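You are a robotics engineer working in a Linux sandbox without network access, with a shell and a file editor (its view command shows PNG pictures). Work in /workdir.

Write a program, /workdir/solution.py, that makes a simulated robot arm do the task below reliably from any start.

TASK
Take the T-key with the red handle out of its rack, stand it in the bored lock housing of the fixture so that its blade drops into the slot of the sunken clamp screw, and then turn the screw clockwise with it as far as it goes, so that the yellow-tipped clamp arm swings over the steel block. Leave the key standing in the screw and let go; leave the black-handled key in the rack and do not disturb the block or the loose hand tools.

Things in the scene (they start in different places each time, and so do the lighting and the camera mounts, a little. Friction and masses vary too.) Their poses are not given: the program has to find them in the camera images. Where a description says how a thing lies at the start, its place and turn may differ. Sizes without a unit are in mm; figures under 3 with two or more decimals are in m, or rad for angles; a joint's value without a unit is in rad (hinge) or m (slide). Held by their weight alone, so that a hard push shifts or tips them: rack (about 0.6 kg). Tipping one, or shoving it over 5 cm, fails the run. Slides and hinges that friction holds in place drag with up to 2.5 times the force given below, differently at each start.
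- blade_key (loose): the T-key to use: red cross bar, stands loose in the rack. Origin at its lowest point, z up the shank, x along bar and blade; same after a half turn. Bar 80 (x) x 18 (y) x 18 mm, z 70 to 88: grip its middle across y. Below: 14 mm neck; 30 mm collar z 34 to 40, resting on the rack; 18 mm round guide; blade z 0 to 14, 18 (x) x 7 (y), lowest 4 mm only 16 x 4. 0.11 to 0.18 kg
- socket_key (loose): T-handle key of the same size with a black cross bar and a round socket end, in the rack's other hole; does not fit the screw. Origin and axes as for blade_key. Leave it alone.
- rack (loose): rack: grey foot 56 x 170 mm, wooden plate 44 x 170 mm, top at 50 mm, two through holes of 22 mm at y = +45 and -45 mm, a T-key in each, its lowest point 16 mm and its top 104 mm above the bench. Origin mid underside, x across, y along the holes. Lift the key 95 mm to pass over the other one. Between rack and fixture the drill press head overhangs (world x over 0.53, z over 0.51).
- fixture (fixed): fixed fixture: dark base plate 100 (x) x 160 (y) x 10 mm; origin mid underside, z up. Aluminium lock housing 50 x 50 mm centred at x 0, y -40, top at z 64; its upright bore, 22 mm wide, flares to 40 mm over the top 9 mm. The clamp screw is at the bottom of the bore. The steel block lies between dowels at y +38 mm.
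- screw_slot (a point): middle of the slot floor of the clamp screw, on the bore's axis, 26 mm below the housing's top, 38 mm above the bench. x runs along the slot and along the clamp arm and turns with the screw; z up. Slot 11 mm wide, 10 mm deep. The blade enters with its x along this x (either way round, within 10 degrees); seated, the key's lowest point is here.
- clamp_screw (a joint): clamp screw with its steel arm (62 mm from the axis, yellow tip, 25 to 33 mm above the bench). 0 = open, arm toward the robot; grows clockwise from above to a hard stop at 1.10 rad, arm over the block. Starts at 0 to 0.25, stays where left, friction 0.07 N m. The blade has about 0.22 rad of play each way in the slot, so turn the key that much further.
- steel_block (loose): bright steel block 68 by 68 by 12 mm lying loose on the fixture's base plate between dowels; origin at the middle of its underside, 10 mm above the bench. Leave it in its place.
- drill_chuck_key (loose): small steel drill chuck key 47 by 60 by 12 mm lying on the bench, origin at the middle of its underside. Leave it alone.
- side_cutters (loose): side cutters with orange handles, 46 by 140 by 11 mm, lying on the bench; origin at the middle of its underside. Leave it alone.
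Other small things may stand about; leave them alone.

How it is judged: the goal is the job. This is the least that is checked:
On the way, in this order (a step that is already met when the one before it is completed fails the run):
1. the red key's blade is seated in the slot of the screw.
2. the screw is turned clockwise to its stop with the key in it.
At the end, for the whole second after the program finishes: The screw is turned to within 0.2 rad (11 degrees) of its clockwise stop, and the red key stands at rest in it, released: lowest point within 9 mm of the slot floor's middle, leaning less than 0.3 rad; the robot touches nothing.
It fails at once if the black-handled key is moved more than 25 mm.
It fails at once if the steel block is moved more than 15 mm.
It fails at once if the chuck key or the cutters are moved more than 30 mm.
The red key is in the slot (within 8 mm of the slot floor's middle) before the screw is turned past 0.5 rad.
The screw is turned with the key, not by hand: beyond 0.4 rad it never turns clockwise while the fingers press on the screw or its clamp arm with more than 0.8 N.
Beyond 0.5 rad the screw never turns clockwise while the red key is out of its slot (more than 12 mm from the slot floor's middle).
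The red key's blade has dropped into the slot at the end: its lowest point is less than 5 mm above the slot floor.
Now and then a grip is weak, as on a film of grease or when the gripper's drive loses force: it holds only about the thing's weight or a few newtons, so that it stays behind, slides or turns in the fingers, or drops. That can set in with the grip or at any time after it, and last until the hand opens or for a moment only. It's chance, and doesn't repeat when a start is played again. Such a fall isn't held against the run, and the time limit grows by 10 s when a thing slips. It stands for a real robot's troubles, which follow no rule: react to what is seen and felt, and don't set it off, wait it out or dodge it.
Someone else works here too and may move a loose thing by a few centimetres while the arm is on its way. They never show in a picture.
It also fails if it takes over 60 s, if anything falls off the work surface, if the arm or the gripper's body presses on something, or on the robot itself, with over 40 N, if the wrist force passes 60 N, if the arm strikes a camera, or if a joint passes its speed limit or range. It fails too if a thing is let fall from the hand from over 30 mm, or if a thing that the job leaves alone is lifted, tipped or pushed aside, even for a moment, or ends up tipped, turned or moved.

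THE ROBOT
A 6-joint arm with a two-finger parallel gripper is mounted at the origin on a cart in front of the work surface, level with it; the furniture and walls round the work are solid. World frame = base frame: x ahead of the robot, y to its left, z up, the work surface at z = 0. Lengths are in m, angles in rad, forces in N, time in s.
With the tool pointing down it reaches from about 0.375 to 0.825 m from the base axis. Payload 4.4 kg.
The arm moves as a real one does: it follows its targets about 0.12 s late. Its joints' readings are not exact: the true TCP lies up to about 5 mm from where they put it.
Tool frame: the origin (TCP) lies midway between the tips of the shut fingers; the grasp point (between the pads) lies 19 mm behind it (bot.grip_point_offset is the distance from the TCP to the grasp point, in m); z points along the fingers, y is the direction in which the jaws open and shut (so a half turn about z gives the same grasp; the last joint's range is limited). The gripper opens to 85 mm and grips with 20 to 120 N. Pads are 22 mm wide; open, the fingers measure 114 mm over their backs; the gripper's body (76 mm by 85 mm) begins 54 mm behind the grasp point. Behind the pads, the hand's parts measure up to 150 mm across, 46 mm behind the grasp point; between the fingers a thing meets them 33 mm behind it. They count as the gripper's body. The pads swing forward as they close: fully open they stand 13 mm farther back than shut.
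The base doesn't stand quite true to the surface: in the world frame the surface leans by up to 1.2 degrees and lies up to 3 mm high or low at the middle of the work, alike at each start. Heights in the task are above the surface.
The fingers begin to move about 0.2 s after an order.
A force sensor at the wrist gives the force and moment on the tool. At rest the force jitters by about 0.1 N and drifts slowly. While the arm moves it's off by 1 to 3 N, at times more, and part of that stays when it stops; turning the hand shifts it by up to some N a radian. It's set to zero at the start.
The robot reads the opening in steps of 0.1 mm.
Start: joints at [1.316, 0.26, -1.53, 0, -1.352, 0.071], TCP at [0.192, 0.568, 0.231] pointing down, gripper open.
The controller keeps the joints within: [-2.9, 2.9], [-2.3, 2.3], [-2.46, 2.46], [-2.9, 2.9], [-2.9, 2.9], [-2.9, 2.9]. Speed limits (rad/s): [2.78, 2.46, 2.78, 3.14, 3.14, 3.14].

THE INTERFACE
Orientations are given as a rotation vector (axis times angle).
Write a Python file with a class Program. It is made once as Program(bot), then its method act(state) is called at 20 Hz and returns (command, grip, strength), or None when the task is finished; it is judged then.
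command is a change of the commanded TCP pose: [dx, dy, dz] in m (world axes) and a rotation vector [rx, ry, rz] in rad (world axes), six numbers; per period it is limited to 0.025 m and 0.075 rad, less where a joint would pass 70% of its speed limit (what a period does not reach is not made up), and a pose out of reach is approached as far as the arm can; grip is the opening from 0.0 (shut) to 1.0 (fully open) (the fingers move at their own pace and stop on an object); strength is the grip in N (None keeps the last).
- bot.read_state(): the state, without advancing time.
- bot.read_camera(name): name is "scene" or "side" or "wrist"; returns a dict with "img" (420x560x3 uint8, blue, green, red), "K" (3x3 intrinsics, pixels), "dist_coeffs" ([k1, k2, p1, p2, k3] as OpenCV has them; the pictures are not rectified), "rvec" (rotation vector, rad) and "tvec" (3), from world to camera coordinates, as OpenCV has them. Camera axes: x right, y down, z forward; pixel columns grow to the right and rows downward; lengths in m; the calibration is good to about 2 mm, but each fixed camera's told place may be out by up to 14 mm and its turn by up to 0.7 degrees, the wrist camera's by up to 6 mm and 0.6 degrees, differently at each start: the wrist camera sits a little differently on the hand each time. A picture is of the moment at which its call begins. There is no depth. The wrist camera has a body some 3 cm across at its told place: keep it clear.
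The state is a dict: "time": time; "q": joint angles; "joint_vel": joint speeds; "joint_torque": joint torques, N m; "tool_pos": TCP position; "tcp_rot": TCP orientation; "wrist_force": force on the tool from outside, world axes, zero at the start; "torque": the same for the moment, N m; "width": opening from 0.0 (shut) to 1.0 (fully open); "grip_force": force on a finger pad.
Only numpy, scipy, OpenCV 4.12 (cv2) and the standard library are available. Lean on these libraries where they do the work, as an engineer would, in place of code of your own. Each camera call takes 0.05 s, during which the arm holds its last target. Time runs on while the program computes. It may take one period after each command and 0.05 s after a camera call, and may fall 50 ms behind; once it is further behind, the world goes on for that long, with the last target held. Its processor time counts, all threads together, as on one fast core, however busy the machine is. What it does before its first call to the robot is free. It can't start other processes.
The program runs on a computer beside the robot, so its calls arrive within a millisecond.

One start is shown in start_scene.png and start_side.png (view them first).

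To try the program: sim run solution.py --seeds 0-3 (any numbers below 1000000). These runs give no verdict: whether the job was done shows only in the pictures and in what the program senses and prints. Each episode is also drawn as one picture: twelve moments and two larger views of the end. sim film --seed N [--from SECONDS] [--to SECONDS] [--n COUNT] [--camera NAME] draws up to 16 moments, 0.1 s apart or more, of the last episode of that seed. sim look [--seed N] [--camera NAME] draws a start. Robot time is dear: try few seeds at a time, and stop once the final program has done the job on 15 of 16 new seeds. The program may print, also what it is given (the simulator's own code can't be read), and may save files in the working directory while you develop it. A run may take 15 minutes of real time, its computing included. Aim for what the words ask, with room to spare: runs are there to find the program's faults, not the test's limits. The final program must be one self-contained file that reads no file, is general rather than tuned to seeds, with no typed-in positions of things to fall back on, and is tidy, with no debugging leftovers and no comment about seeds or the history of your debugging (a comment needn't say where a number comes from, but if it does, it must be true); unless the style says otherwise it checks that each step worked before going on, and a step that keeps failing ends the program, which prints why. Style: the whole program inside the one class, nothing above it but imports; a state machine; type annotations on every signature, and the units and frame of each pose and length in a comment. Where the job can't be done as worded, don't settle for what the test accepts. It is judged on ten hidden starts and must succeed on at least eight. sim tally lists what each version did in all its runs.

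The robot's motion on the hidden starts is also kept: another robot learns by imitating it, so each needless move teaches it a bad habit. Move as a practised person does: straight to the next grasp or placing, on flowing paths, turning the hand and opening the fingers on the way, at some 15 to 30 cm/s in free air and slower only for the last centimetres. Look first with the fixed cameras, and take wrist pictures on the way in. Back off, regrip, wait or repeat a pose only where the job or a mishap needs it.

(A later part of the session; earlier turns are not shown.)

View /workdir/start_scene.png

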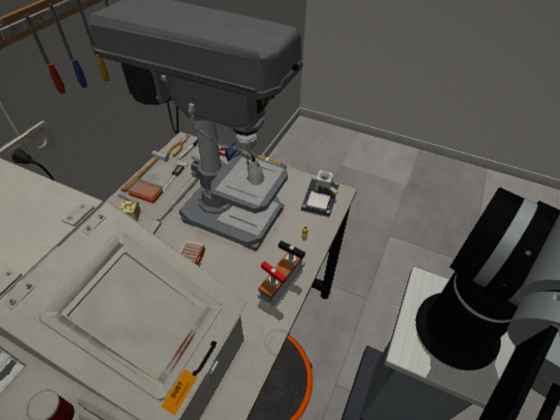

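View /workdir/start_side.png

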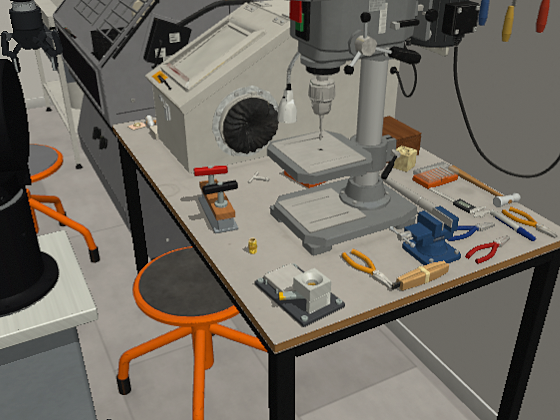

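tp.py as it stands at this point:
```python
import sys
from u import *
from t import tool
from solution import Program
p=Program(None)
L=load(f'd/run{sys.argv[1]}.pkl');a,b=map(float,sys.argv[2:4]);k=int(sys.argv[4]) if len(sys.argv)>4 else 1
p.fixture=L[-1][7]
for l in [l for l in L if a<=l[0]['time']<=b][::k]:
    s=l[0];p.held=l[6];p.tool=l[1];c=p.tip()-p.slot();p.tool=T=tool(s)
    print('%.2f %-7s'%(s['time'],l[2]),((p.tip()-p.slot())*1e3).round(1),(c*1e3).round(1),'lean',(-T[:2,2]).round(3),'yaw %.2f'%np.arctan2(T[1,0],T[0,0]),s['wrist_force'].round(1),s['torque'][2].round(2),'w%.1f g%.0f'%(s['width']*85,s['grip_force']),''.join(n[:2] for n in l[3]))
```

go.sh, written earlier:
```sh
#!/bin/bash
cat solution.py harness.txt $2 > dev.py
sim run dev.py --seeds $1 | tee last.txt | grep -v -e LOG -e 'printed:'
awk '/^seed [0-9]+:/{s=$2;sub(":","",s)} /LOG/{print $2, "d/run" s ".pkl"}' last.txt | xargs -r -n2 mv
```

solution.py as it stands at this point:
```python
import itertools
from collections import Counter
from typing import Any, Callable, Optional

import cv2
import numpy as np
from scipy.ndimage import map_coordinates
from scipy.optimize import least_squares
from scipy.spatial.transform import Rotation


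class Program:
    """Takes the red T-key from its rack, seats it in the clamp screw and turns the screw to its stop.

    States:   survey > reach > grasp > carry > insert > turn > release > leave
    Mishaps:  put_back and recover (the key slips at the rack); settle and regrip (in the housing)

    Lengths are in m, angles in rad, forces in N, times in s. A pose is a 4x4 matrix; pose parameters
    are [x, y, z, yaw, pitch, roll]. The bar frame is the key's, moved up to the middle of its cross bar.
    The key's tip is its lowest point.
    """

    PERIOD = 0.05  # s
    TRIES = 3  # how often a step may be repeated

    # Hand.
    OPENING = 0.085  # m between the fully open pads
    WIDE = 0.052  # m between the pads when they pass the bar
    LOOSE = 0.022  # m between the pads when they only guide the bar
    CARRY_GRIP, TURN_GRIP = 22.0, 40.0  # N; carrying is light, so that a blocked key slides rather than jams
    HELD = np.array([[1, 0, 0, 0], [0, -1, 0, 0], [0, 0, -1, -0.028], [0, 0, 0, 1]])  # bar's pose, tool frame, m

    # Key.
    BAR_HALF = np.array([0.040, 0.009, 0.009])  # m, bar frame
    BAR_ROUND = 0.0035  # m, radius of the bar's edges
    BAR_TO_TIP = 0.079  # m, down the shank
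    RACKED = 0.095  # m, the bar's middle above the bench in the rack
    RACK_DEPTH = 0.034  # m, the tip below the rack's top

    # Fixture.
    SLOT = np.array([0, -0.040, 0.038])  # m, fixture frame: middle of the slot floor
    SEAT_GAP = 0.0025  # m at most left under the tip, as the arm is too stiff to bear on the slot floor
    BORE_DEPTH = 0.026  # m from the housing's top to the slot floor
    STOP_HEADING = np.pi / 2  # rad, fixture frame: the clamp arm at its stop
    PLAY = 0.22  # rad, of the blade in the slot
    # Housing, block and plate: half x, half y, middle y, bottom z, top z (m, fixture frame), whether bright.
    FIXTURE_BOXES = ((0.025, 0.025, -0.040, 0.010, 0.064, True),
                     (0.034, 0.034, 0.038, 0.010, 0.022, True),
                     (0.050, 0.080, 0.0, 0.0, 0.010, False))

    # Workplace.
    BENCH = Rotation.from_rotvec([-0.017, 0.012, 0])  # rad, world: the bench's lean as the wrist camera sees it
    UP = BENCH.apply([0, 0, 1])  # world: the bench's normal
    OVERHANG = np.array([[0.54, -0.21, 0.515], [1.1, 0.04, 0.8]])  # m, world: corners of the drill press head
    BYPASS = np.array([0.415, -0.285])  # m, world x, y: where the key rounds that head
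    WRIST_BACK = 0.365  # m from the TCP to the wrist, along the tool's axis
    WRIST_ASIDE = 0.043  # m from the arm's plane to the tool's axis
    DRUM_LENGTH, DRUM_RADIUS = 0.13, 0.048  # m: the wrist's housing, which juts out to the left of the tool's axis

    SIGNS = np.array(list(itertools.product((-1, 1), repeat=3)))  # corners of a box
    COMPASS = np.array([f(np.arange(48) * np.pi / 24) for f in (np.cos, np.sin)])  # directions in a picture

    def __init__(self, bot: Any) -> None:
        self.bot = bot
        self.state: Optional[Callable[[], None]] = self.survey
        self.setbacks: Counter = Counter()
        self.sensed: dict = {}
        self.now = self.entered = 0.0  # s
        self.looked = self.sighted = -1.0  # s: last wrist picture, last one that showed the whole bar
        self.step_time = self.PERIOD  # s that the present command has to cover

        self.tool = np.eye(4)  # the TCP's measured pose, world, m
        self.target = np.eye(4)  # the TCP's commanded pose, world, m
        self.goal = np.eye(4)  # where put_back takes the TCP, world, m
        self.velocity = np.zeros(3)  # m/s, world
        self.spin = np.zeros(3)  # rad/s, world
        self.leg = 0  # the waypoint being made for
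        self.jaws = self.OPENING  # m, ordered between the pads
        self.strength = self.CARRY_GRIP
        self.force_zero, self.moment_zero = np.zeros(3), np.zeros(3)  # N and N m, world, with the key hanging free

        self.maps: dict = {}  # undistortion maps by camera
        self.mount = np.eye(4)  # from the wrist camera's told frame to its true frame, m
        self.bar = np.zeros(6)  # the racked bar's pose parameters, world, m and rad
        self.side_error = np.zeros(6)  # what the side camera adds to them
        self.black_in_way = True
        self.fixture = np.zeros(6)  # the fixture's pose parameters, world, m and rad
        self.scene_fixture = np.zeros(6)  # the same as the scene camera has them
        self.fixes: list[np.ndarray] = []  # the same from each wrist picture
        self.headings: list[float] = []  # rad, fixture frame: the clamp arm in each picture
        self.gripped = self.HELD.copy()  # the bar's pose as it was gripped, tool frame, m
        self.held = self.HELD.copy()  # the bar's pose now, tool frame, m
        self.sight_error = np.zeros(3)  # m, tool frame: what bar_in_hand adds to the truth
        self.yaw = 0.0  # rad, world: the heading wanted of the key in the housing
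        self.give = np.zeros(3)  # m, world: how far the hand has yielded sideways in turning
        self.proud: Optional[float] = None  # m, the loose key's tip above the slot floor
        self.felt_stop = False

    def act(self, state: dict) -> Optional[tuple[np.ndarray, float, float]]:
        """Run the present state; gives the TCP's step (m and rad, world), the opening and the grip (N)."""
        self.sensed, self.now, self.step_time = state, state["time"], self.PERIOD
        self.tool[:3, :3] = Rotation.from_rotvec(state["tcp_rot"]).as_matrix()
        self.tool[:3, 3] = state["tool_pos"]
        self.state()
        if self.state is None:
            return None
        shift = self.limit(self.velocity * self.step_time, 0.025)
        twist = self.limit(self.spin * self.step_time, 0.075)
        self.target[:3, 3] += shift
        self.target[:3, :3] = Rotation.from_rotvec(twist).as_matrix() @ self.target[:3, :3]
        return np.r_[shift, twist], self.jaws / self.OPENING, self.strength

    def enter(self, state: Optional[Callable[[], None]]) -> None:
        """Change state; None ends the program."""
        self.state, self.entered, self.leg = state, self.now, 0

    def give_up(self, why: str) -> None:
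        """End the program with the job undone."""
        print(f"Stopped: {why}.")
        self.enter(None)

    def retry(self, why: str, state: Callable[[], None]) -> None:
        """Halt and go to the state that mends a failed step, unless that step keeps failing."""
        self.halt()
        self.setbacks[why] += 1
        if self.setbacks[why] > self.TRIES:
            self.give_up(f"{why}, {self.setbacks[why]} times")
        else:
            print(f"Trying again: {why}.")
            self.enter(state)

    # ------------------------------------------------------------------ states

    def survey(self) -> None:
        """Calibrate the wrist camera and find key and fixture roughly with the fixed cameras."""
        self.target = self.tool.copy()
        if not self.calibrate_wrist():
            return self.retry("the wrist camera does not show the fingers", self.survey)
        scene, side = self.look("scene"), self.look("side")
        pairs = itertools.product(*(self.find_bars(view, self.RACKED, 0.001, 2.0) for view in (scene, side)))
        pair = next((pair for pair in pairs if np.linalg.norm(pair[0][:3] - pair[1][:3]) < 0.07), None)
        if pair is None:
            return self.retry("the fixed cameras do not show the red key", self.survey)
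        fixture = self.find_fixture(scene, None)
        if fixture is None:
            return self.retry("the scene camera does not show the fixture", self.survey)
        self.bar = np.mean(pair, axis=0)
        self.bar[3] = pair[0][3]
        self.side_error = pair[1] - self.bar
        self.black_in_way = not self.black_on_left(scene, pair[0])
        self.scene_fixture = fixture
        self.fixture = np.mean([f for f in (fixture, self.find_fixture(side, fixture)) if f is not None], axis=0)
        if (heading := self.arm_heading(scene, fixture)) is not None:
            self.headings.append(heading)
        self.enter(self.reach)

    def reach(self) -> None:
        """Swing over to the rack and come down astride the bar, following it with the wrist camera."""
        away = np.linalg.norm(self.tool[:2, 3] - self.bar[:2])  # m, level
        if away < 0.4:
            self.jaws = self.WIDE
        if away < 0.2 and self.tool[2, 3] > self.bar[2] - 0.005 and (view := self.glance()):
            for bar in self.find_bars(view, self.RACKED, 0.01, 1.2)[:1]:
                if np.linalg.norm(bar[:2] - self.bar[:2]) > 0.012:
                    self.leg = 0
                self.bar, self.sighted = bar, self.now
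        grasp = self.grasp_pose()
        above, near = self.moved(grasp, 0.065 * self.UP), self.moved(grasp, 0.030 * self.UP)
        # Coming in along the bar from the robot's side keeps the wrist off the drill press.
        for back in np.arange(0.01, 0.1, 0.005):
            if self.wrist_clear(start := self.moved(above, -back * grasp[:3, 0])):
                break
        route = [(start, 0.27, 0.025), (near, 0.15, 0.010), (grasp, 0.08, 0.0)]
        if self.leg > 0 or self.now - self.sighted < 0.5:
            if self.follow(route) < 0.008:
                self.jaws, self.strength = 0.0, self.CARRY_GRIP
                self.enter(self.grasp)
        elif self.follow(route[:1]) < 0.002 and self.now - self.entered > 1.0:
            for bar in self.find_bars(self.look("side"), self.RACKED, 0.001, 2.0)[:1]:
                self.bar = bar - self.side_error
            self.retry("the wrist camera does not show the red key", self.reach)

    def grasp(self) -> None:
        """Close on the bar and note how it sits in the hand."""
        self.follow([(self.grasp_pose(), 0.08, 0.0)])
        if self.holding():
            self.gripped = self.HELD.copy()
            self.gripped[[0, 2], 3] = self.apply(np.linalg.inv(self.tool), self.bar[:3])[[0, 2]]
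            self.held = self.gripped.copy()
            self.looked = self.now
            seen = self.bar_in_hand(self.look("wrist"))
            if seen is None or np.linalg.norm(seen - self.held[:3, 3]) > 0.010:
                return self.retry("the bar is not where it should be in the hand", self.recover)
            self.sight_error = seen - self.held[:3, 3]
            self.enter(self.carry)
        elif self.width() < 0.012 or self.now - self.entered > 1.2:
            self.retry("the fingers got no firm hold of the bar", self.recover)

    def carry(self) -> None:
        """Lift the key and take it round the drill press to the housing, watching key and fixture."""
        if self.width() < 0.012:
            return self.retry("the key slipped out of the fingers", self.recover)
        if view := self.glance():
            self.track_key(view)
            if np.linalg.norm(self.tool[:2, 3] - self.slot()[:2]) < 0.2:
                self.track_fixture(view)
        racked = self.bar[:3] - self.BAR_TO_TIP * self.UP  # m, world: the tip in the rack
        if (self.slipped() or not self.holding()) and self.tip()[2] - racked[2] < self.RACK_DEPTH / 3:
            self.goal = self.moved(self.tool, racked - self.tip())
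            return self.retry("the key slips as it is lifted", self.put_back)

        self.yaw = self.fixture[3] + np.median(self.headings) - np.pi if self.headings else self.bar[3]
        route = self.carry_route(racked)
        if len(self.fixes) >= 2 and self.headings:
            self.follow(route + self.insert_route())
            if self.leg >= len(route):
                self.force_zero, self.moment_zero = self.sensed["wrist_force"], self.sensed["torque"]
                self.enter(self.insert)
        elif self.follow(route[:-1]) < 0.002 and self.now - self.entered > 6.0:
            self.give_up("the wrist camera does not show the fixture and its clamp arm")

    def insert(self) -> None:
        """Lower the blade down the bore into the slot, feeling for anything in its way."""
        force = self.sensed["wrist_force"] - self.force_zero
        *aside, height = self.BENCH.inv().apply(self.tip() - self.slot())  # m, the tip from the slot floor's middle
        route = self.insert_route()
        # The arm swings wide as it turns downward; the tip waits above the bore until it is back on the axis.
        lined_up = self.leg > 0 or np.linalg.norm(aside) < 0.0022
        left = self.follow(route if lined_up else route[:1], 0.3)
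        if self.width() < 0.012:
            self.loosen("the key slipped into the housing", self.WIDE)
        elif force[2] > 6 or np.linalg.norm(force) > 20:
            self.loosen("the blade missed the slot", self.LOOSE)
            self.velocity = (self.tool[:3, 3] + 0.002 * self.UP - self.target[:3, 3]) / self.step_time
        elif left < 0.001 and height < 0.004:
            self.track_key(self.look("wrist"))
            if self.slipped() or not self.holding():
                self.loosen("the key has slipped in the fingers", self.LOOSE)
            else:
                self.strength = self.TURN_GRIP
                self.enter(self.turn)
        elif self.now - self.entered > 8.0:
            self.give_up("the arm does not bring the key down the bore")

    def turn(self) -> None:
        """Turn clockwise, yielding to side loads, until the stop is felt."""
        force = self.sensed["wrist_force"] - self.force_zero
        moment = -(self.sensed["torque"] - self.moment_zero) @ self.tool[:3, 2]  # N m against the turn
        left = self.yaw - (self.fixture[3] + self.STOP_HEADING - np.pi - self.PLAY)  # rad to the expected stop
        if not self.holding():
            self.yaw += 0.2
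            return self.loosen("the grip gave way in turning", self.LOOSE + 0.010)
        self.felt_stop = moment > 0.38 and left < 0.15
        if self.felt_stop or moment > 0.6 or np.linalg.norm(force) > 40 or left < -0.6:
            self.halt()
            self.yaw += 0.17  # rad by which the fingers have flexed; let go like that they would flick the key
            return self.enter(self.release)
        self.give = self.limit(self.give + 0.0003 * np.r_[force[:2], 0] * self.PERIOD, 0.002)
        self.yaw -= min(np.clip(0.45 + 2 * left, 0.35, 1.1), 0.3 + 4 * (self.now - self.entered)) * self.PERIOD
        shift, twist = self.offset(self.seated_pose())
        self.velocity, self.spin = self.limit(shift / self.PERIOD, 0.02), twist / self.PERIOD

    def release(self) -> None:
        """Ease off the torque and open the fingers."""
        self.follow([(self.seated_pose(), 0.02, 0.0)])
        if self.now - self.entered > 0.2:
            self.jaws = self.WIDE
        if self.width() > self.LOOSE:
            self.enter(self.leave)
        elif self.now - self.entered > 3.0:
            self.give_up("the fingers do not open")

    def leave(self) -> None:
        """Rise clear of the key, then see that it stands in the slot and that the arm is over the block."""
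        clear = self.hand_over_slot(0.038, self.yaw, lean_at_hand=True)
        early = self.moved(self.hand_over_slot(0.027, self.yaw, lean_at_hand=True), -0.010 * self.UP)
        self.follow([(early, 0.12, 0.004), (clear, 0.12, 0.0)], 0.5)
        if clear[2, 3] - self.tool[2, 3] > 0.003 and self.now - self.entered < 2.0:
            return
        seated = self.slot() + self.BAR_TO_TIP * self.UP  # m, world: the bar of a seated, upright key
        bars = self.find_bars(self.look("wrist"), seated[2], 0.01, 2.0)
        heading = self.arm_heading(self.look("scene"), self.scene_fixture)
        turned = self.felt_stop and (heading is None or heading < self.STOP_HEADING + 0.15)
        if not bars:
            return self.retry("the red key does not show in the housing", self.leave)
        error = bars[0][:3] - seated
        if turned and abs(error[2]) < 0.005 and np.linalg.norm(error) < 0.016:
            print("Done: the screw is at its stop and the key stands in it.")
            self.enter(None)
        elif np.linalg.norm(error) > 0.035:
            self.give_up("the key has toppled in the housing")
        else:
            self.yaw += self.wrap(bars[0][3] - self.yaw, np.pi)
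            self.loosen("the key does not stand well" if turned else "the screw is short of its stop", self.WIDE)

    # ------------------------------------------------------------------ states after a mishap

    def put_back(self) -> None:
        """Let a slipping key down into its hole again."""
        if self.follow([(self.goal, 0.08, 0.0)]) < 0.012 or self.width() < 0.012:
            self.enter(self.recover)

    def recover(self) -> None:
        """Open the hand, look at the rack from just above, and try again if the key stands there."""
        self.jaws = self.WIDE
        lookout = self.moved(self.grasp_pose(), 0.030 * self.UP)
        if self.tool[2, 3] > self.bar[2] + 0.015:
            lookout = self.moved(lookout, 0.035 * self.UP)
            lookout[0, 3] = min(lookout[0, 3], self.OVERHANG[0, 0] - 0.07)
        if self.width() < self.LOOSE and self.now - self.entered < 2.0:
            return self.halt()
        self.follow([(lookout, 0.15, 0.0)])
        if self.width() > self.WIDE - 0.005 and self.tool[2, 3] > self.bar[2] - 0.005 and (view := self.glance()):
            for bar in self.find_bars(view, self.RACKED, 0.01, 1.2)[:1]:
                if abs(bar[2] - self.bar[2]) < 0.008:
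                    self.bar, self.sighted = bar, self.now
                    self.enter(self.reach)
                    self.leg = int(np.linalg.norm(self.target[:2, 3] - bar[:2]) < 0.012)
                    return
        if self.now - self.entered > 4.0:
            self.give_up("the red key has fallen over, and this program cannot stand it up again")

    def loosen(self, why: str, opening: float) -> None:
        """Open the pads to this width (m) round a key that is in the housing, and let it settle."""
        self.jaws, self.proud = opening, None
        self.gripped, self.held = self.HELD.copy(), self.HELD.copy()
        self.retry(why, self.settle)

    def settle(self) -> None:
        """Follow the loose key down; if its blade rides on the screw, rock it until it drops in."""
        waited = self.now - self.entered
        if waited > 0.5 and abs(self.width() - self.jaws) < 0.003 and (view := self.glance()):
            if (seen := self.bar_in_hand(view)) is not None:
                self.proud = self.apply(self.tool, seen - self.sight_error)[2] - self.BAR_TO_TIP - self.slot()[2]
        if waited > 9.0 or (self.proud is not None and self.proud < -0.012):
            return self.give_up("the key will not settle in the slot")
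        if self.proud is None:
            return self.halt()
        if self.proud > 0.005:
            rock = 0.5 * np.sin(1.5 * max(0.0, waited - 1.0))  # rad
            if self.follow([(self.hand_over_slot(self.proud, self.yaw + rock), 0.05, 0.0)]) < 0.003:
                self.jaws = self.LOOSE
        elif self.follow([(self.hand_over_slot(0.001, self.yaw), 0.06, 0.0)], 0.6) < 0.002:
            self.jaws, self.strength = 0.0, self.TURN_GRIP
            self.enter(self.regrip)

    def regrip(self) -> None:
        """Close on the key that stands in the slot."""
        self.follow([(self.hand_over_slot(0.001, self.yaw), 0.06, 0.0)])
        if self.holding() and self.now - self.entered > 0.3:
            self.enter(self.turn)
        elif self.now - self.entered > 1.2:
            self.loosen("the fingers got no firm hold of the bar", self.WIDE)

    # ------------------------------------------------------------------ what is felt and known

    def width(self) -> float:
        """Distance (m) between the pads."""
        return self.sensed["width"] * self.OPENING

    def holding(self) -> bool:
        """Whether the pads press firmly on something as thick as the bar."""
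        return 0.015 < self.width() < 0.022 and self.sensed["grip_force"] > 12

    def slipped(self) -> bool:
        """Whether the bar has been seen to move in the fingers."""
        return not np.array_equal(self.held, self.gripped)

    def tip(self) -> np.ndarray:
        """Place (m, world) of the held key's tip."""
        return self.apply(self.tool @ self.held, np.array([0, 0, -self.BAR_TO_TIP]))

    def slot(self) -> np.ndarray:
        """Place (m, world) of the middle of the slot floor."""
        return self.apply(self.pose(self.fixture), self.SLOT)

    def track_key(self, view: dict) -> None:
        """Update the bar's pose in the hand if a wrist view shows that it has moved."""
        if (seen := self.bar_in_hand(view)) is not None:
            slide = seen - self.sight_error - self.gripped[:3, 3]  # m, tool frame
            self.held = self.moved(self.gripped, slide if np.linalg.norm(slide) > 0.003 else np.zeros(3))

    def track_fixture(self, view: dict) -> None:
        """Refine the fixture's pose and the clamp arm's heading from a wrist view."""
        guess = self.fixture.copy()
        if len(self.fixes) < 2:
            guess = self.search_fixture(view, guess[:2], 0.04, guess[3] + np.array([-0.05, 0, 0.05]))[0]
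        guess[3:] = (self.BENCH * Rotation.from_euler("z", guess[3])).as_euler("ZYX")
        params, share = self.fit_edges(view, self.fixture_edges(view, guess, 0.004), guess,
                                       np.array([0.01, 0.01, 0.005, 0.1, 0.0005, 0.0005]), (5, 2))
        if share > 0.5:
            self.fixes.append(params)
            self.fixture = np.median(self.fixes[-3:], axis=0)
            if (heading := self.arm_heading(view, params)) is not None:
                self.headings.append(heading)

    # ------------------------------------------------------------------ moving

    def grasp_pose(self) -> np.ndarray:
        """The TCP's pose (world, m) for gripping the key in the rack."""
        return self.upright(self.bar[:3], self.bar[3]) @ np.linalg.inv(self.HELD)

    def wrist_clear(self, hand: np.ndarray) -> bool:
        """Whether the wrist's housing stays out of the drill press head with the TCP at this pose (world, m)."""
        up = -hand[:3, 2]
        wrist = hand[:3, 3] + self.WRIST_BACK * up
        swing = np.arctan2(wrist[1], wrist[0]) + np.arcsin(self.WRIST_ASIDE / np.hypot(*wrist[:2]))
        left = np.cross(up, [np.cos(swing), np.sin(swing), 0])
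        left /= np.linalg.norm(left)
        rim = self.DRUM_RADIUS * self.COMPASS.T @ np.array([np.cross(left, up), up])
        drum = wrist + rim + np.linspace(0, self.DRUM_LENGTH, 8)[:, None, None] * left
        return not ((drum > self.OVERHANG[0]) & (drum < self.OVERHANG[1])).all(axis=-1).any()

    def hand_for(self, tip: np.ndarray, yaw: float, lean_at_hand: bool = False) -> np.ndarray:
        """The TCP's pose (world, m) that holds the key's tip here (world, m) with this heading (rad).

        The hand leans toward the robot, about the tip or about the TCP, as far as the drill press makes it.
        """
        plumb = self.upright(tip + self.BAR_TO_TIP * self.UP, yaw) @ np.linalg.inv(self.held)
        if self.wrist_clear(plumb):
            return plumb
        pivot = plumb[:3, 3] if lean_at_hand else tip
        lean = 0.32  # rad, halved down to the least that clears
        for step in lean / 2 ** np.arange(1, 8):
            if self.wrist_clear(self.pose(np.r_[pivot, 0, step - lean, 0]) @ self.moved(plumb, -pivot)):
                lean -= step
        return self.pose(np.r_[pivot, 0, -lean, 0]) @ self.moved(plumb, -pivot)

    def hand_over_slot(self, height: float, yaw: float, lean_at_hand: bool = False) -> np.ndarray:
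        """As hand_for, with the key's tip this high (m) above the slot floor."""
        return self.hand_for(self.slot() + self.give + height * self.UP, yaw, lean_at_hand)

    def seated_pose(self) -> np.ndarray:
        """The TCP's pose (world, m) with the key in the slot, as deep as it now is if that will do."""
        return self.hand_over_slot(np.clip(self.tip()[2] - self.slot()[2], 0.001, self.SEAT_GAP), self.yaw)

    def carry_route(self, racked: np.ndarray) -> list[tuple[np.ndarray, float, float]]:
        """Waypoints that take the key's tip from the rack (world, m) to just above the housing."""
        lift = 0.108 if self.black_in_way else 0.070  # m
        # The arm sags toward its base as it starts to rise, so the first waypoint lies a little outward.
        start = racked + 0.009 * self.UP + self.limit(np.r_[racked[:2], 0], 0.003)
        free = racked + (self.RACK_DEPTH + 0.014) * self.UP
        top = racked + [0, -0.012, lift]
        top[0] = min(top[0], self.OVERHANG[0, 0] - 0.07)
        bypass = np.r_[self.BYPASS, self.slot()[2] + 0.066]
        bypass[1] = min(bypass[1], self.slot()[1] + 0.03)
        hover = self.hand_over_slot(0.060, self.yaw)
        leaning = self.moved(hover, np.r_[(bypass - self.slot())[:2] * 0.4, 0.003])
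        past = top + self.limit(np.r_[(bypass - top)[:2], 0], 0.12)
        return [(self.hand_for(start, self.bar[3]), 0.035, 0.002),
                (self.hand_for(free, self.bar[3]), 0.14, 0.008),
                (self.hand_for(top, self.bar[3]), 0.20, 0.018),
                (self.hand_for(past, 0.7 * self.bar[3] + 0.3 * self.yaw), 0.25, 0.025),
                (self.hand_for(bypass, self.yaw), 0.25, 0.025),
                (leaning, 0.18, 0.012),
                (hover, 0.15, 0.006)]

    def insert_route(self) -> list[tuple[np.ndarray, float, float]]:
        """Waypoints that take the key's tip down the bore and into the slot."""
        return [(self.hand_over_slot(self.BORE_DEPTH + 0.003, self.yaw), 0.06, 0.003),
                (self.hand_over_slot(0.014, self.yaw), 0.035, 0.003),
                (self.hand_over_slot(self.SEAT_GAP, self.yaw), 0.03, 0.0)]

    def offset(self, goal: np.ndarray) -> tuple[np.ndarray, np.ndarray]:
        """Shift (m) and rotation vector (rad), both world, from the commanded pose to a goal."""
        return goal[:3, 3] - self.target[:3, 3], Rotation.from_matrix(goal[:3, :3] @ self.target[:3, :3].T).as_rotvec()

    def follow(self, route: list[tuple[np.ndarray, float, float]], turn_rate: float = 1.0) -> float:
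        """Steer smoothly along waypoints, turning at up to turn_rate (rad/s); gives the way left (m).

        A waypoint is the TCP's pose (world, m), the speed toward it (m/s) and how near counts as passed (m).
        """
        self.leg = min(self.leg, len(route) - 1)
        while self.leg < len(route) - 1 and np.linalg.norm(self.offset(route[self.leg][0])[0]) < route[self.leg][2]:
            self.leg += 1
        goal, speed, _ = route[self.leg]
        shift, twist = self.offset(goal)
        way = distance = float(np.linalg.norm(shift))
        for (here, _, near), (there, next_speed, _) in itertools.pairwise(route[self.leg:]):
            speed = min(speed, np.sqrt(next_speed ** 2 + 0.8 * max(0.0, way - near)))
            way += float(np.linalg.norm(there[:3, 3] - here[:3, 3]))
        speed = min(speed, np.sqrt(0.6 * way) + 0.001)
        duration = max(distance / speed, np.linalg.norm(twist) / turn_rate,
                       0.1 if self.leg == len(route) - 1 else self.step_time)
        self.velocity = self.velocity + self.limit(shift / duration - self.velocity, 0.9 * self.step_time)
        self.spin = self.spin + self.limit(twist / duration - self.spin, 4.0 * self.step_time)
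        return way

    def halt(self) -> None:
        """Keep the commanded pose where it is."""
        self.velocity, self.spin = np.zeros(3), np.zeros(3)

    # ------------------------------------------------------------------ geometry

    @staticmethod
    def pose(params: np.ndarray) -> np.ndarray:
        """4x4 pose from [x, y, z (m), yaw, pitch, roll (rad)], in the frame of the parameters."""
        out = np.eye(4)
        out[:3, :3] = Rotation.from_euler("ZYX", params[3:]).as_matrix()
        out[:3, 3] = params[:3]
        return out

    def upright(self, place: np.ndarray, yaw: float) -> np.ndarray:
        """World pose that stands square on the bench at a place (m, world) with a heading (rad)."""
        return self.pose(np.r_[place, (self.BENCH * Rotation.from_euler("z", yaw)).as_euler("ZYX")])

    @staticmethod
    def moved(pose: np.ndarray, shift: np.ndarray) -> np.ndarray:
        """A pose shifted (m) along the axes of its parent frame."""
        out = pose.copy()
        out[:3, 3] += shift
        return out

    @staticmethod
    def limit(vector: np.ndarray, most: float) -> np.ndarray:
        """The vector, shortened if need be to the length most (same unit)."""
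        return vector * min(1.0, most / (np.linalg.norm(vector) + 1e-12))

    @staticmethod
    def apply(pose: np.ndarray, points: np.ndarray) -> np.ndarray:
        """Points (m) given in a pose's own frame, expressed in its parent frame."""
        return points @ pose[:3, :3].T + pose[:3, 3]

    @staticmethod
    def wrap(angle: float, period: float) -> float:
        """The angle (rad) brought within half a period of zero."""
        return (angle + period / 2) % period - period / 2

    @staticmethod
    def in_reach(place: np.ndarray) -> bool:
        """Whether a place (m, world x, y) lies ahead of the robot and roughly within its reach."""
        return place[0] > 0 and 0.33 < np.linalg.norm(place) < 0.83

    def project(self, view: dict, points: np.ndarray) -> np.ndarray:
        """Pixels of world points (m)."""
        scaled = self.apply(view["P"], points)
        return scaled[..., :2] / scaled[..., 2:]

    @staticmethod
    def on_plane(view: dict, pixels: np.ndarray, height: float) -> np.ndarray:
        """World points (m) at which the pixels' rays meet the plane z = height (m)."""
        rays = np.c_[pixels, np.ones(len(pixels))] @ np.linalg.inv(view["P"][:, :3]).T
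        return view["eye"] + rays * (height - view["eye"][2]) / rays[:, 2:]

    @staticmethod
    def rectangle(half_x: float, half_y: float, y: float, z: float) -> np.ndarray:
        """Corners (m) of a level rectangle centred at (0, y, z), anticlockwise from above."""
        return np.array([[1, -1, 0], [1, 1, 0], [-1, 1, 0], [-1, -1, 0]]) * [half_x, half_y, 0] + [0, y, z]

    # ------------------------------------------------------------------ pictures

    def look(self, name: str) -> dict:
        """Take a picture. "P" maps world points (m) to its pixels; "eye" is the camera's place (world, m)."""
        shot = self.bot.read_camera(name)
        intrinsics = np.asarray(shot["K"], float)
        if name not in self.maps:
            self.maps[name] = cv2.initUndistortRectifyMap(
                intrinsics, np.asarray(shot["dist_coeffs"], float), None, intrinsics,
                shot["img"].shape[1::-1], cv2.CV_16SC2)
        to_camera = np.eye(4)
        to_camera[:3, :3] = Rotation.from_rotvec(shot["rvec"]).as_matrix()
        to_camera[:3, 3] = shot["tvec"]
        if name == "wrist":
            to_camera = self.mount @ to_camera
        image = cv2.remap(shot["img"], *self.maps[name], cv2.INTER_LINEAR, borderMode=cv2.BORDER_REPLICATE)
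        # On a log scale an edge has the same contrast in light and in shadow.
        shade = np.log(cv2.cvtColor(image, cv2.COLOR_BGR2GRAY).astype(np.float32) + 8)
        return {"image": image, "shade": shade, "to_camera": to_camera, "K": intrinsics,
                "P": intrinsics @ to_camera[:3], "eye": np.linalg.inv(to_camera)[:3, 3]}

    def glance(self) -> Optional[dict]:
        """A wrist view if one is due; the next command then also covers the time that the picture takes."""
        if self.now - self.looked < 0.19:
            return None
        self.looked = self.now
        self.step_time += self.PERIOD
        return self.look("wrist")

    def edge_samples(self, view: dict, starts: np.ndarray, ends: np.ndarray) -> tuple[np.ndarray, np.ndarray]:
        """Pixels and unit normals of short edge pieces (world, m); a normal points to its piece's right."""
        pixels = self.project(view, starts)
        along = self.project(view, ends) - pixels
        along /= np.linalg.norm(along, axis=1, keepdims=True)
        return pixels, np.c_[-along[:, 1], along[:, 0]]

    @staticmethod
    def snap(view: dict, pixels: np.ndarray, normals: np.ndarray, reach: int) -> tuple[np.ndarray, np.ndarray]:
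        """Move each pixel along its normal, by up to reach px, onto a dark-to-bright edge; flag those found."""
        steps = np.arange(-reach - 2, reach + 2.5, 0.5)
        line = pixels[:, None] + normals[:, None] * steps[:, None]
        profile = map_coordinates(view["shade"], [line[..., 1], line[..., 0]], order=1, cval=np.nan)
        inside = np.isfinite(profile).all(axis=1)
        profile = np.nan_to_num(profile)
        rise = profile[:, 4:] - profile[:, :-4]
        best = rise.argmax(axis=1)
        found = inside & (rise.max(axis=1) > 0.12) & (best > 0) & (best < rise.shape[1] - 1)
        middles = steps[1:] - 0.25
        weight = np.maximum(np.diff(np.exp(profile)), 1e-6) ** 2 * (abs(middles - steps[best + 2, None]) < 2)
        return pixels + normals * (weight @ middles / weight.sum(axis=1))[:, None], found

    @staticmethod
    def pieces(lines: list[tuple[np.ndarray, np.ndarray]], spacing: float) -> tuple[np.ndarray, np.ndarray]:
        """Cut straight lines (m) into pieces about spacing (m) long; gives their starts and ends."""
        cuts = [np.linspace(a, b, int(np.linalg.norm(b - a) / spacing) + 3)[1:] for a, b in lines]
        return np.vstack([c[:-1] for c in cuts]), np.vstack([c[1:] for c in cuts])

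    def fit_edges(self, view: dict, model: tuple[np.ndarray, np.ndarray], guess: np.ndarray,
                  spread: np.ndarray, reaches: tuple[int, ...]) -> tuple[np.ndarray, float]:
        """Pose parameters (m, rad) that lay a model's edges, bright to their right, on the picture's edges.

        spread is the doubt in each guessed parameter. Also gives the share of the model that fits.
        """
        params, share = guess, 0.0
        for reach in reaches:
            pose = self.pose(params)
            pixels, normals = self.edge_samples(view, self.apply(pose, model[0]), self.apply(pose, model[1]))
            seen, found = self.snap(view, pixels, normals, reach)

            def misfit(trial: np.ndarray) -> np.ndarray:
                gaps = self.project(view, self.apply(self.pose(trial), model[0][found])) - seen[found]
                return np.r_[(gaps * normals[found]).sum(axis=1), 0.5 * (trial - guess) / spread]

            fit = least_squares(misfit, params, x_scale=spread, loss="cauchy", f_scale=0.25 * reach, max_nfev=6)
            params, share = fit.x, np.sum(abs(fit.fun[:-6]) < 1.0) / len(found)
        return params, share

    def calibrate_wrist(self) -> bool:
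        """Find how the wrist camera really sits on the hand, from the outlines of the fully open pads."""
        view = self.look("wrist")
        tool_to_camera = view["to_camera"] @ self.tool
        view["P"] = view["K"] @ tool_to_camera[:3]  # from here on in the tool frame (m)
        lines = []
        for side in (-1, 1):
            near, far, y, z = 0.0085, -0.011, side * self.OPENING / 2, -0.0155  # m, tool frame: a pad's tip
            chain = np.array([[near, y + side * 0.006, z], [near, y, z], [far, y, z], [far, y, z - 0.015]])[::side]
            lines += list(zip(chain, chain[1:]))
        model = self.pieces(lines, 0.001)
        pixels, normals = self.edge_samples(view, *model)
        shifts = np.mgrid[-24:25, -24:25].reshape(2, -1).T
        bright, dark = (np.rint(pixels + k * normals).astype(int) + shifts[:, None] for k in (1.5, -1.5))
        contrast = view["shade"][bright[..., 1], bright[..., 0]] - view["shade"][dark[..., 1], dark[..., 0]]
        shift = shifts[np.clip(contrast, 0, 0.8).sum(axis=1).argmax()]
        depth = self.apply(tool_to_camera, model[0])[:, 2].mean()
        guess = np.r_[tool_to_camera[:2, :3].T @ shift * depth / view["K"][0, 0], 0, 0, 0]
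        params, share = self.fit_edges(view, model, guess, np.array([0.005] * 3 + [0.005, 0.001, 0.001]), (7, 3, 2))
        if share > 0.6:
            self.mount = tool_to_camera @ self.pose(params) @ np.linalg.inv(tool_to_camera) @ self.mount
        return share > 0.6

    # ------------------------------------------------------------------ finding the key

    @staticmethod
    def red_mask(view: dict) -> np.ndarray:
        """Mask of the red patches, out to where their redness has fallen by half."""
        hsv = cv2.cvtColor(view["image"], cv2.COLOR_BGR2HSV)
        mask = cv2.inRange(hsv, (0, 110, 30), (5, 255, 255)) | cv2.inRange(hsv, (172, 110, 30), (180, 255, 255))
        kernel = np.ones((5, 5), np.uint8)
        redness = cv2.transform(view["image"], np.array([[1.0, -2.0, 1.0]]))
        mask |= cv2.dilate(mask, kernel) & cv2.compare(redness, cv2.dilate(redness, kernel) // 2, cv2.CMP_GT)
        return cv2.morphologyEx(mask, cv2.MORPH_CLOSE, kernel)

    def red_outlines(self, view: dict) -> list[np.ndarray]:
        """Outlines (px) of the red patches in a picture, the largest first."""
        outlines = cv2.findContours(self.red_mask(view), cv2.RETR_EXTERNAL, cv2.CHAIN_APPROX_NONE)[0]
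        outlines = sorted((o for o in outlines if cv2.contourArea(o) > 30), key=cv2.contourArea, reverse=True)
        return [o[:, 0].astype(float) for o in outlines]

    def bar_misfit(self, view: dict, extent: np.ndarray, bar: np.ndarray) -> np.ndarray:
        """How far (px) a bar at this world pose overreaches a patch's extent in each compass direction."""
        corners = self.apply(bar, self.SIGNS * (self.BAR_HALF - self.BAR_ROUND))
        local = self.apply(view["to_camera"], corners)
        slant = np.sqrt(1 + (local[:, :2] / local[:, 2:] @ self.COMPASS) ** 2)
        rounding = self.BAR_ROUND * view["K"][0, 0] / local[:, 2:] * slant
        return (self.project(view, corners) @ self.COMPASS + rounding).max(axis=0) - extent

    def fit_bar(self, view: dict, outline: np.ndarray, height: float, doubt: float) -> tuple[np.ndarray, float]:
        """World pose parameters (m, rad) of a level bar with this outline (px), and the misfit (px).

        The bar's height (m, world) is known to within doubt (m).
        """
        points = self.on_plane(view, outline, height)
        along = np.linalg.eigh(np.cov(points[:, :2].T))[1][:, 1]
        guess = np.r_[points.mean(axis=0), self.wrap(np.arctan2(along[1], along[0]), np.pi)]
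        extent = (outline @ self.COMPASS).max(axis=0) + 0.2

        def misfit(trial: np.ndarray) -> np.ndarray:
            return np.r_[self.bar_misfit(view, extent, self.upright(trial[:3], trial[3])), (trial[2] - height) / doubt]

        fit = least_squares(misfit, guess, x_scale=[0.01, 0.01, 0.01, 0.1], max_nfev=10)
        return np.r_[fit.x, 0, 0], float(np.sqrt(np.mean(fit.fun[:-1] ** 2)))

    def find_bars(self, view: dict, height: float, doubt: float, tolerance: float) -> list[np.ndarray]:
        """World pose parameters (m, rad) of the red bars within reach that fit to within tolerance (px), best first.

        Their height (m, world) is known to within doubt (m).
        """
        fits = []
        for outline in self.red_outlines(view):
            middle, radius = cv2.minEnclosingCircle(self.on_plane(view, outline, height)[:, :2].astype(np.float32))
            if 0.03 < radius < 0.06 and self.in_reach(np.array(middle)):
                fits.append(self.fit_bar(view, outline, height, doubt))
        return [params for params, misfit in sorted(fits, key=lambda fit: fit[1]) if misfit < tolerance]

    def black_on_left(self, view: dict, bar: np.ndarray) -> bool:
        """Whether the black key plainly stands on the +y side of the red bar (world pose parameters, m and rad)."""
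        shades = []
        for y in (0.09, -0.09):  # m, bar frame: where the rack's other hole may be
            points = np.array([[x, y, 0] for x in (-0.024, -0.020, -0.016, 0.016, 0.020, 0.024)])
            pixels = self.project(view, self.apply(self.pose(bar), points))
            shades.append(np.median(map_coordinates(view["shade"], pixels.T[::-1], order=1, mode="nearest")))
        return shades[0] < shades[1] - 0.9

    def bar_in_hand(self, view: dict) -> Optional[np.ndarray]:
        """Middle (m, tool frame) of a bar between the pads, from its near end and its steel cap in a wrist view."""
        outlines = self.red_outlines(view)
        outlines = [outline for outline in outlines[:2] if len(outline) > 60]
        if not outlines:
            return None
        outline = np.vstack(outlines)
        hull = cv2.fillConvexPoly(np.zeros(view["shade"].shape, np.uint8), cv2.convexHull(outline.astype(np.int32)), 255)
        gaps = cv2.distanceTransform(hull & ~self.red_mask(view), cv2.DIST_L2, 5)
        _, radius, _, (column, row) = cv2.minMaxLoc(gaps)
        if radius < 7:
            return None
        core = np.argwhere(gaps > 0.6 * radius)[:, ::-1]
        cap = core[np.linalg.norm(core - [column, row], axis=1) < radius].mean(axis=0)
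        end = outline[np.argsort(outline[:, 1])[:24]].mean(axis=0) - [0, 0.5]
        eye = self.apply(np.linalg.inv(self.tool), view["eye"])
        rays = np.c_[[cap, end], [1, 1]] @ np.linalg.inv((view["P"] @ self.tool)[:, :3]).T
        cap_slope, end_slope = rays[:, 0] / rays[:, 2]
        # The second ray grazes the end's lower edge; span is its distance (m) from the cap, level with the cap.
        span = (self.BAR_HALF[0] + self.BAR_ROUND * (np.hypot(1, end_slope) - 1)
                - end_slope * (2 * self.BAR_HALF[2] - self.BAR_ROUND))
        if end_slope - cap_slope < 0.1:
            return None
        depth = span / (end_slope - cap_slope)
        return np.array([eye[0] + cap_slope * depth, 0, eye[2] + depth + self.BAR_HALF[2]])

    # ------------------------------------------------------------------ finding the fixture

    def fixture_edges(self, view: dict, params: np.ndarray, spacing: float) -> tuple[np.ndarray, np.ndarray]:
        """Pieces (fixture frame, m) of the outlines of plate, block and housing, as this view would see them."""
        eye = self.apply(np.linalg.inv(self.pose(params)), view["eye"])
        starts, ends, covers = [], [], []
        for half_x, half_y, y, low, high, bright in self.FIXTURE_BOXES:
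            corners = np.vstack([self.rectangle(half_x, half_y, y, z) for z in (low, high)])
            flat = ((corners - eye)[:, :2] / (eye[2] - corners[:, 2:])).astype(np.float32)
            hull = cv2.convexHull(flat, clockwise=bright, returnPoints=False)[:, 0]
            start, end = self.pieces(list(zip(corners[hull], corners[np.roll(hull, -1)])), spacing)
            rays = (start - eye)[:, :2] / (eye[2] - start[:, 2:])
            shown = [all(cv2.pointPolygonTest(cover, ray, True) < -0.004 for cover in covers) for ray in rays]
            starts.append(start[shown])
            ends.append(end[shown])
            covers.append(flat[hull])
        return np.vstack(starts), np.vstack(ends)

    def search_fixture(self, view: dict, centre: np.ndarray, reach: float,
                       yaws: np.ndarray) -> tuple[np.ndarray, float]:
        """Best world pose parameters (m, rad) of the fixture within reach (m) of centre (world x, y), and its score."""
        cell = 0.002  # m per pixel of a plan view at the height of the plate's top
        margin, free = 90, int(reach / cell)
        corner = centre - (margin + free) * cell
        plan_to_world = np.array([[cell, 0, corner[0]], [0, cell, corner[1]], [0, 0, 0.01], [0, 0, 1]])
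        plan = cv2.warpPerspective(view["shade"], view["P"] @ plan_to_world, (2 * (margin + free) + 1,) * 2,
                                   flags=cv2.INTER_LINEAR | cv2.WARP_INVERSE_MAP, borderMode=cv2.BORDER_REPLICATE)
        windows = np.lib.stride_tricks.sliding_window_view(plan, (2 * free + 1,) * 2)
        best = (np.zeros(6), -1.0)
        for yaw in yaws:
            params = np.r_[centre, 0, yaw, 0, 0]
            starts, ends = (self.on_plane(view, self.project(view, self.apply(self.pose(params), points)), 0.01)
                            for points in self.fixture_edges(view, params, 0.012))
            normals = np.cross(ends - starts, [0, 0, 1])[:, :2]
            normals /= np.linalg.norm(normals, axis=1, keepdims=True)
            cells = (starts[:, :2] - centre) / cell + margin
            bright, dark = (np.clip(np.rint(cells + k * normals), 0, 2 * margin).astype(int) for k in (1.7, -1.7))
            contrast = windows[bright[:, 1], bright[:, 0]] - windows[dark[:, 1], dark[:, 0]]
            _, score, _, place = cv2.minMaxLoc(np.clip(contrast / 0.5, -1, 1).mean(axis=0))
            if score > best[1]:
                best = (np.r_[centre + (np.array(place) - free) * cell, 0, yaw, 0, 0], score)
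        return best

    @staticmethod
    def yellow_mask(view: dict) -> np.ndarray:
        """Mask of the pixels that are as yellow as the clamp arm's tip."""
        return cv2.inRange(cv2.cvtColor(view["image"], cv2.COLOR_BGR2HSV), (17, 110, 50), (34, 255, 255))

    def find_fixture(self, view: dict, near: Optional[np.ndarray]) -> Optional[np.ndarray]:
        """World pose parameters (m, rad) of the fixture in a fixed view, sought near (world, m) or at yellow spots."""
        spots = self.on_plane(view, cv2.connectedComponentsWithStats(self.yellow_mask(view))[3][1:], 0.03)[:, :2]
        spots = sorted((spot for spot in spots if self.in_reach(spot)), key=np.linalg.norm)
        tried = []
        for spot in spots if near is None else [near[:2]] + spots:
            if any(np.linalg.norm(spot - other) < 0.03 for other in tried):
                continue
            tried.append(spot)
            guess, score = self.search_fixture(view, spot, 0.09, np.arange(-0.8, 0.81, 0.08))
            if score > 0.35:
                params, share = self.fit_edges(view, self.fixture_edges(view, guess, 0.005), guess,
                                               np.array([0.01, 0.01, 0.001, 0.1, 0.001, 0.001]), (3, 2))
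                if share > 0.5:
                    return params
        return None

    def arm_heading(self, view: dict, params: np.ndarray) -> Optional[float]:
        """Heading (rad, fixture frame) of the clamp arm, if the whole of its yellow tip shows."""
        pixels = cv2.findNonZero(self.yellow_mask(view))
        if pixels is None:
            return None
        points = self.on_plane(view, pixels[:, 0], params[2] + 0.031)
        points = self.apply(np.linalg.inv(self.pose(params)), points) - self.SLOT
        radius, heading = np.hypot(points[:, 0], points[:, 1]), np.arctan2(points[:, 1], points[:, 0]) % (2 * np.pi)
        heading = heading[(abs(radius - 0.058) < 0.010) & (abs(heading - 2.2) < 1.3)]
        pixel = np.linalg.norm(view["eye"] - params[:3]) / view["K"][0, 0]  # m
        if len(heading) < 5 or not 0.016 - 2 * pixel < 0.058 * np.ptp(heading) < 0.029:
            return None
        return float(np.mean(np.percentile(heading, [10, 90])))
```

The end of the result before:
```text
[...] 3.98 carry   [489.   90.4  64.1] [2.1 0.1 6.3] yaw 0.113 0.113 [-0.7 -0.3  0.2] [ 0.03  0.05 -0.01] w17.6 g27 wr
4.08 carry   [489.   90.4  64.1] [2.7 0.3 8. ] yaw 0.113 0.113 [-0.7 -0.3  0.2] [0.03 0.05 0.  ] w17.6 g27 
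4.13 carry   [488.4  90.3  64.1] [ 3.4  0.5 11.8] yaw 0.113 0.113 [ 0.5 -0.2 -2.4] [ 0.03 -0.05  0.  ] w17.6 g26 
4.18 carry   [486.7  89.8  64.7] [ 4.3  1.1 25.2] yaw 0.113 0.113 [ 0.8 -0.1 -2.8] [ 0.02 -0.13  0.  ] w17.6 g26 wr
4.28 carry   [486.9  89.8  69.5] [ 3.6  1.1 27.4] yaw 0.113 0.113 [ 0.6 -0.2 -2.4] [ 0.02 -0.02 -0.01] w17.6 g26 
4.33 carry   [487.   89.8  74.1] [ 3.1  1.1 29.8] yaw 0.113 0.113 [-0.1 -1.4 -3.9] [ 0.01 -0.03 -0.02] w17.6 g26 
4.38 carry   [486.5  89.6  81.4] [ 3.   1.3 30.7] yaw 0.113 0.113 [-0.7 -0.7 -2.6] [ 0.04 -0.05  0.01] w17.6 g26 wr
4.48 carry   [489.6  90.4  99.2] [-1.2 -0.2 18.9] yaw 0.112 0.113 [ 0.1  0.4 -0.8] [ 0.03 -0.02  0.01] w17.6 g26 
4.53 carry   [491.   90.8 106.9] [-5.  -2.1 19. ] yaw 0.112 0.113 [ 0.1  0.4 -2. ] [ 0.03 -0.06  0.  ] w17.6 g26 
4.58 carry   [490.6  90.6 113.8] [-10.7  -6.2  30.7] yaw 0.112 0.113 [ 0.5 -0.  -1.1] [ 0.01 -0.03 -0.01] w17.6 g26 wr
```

```bash
cd /workdir; python3 tp.py 2 8.8 11.2 3; sed -i 's/near, far, y, z = 0.0085, -0.011,/near, far, y, z = 0.0095, -0.010,/' solution.py; cat > feel.txt <<'E'

    _k=0;_o=0.;_dir=1;_t=None
    def insert(s):
        plan=[(h,d) for h in(.0235,.0145) for d in((0,1),(0,-1),(1,0),(-1,0))]
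        if s._k>=len(plan): return s.enter(None)
        h,d=plan[s._k];d=Rotation.from_euler('z',s.yaw).apply([*d,0])
        if s.now-s.entered>2.5:
            if s._t is None: s._t=1;s.force_zero=s.sensed['wrist_force']
            f=s.sensed['wrist_force']-s.force_zero
            if s._dir>0 and (s._o>.013 or (s._o>.001 and (-f@d>2 or f[2]>3))): s._dir=-3;print('touch',plan[s._k],round(s._o*1e3,1),Rotation.from_euler('z',-s.yaw).apply([(s.tip()-s.slot())*1e3,f]).round(1).tolist())
            s._o+=s._dir*.0003
            if s._o<0: s._o=0;s._dir=1;s._k+=1
        s.follow([(s.moved(s.hand_over_slot(h,s.yaw),d*s._o),.025,0)])
E
./go.sh 3 feel.txt
```

```text
8.82 turn    [0.1 1.2 0.9] [0.7 0.1 1. ] lean [0.012 0.017] yaw -1.32 [ 6.5 -2.4 -3.1] 0.2 w17.4 g43 
8.97 turn    [0.7 1.  1.4] [0.9 0.  1.4] lean [0.011 0.017] yaw -1.49 [ 2.6 -1.1 -5.3] 0.16 w17.4 g43 
9.12 turn    [1.2 0.7 1.9] [0.9 0.  1.9] lean [0.01  0.018] yaw -1.65 [ 0.9 -1.3 -4.8] 0.16 w17.4 g43 
9.27 turn    [1.3 0.6 2.2] [ 1.  -0.   2.2] lean [0.01  0.018] yaw -1.78 [ 1.8 -2.6 -6.2] 0.16 w17.4 g43 
9.42 turn    [1.4 0.6 2.5] [ 1.  -0.1  2.5] lean [0.011 0.018] yaw -1.88 [ 1.2 -1.7 -5.8] 0.17 w17.4 g43 
9.57 turn    [1.4 0.5 2.8] [ 1.1 -0.1  2.5] lean [0.011 0.017] yaw -1.96 [ 1.6 -1.7 -5.9] 0.17 w17.4 g43 
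9.72 turn    [1.5 0.5 3. ] [ 1.2 -0.2  2.5] lean [0.011 0.017] yaw -2.01 [ 1.5 -1.3 -5.1] 0.15 w17.4 g43 
9.87 turn    [1.5 0.5 3.2] [ 1.2 -0.2  2.5] lean [0.011 0.017] yaw -2.07 [ 0.7 -1.  -6. ] 0.16 w17.4 g43 
10.02 turn    [1.6 0.4 3.3] [ 1.2 -0.2  2.5] lean [0.011 0.018] yaw -2.12 [ 0.1 -1.  -5.1] 0.15 w17.4 g43 
10.17 turn    [1.7 0.4 3.4] [ 1.3 -0.3  2.5] lean [0.01  0.018] yaw -2.17 [ 0.6 -2.3 -6.4] 0.25 w17.4 g43 
10.32 turn    [1.7 0.1 3.5] [ 1.3 -0.3  2.5] lean [0.011 0.018] yaw -2.22 [ 1.  -1.8 -8.7] 0.31 w17.4 g43 
10.47 turn    [ 1.8 -0.1  3.6] [ 1.3 -0.4  2.5] lean [0.01  0.019] yaw -2.28 [-0.8 -0.   6.8] 0.14 w17.4 g44 
10.62 turn    [ 2.6 -0.5  4.5] [ 1.3 -0.3  2.5] lean [0.01  0.019] yaw -2.33 [-1.1  3.5 14.9] 0.1 w17.4 g46 
10.77 turn    [ 2.8 -0.6  4.7] [ 1.2 -0.1  2.5] lean [0.009 0.019] yaw -2.38 [-1.9  2.9 22.9] 0.17 w17.4 g46 
10.92 turn    [ 2.8 -0.6  4.7] [1.1 0.1 2.5] lean [0.009 0.019] yaw -2.43 [-1.6  1.5 25.4] 0.29 w17.4 g47 
11.07 turn    [ 2.8 -0.6  4.7] [1.1 0.1 2.5] lean [0.009 0.019] yaw -2.49 [-1.3  1.1 26.9] 0.35 w17.4 g47 
seed 3: ran (19.37 s, 0.22 s of it while the program computed)
  peaks (forces smoothed over 0.04 s; joint_speed as a share of its limit): {'wrist_N': 27.02, 'joint_speed': 0.23}
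    0.00 reach [0.1919 0.5681 0.2307] w84.9 
    3.32 grasp [0.492  0.0928 0.0799] w52.0 
    3.77 carry [0.4899 0.0906 0.064 ] w17.6 (array([0.4901, 0.0907, 0.0917, 0.1137]), array([ -0.1,   0. , -27.7]), array([ 1.1,  0. , -2.2]))
    6.87 insert [ 0.453  -0.3225  0.156 ] w17.6 (array([ 0.4655, -0.3308,  0.0427]), 5, array([2.46, 2.47, 2.48, 2.49, 2.49]))
    touch (0.0235, (0, 1)) 6.9 [[-0.9, 6.1, 23.6], [0.9, -2.3, 0.2]]
    touch (0.0235, (0, -1)) 8.1 [[0.9, -6.0, 25.2], [-1.1, 2.0, -0.0]]
    touch (0.0235, (1, 0)) 4.5 [[3.3, 1.2, 23.1], [-4.0, -0.5, -0.8]]
    touch (0.0235, (-1, 0)) 3.9 [[-3.4, 0.9, 24.1], [3.6, -0.7, 0.7]]
    touch (0.0145, (0, 1)) 1.5 [[-2.5, 1.1, 21.4], [-0.1, -1.4, 26.8]]
    touch (0.0145, (0, -1)) 6.3 [[0.8, -4.3, 15.0], [0.9, 2.7, 0.3]]
    touch (0.0145, (1, 0)) 4.2 [[3.1, 0.8, 14.4], [-4.4, -1.0, 0.7]]
    touch (0.0145, (-1, 0)) 2.4 [[-1.1, 0.6, 15.1], [4.3, -1.1, -0.4]]
    18.07 None [ 0.4653 -0.3285  0.1104] w17.6 ([array([ 23.7, 420.2, -30. ])], None)
seed 3 drawn, picture: /workdir/pics/film_40_3.png
1 run
```

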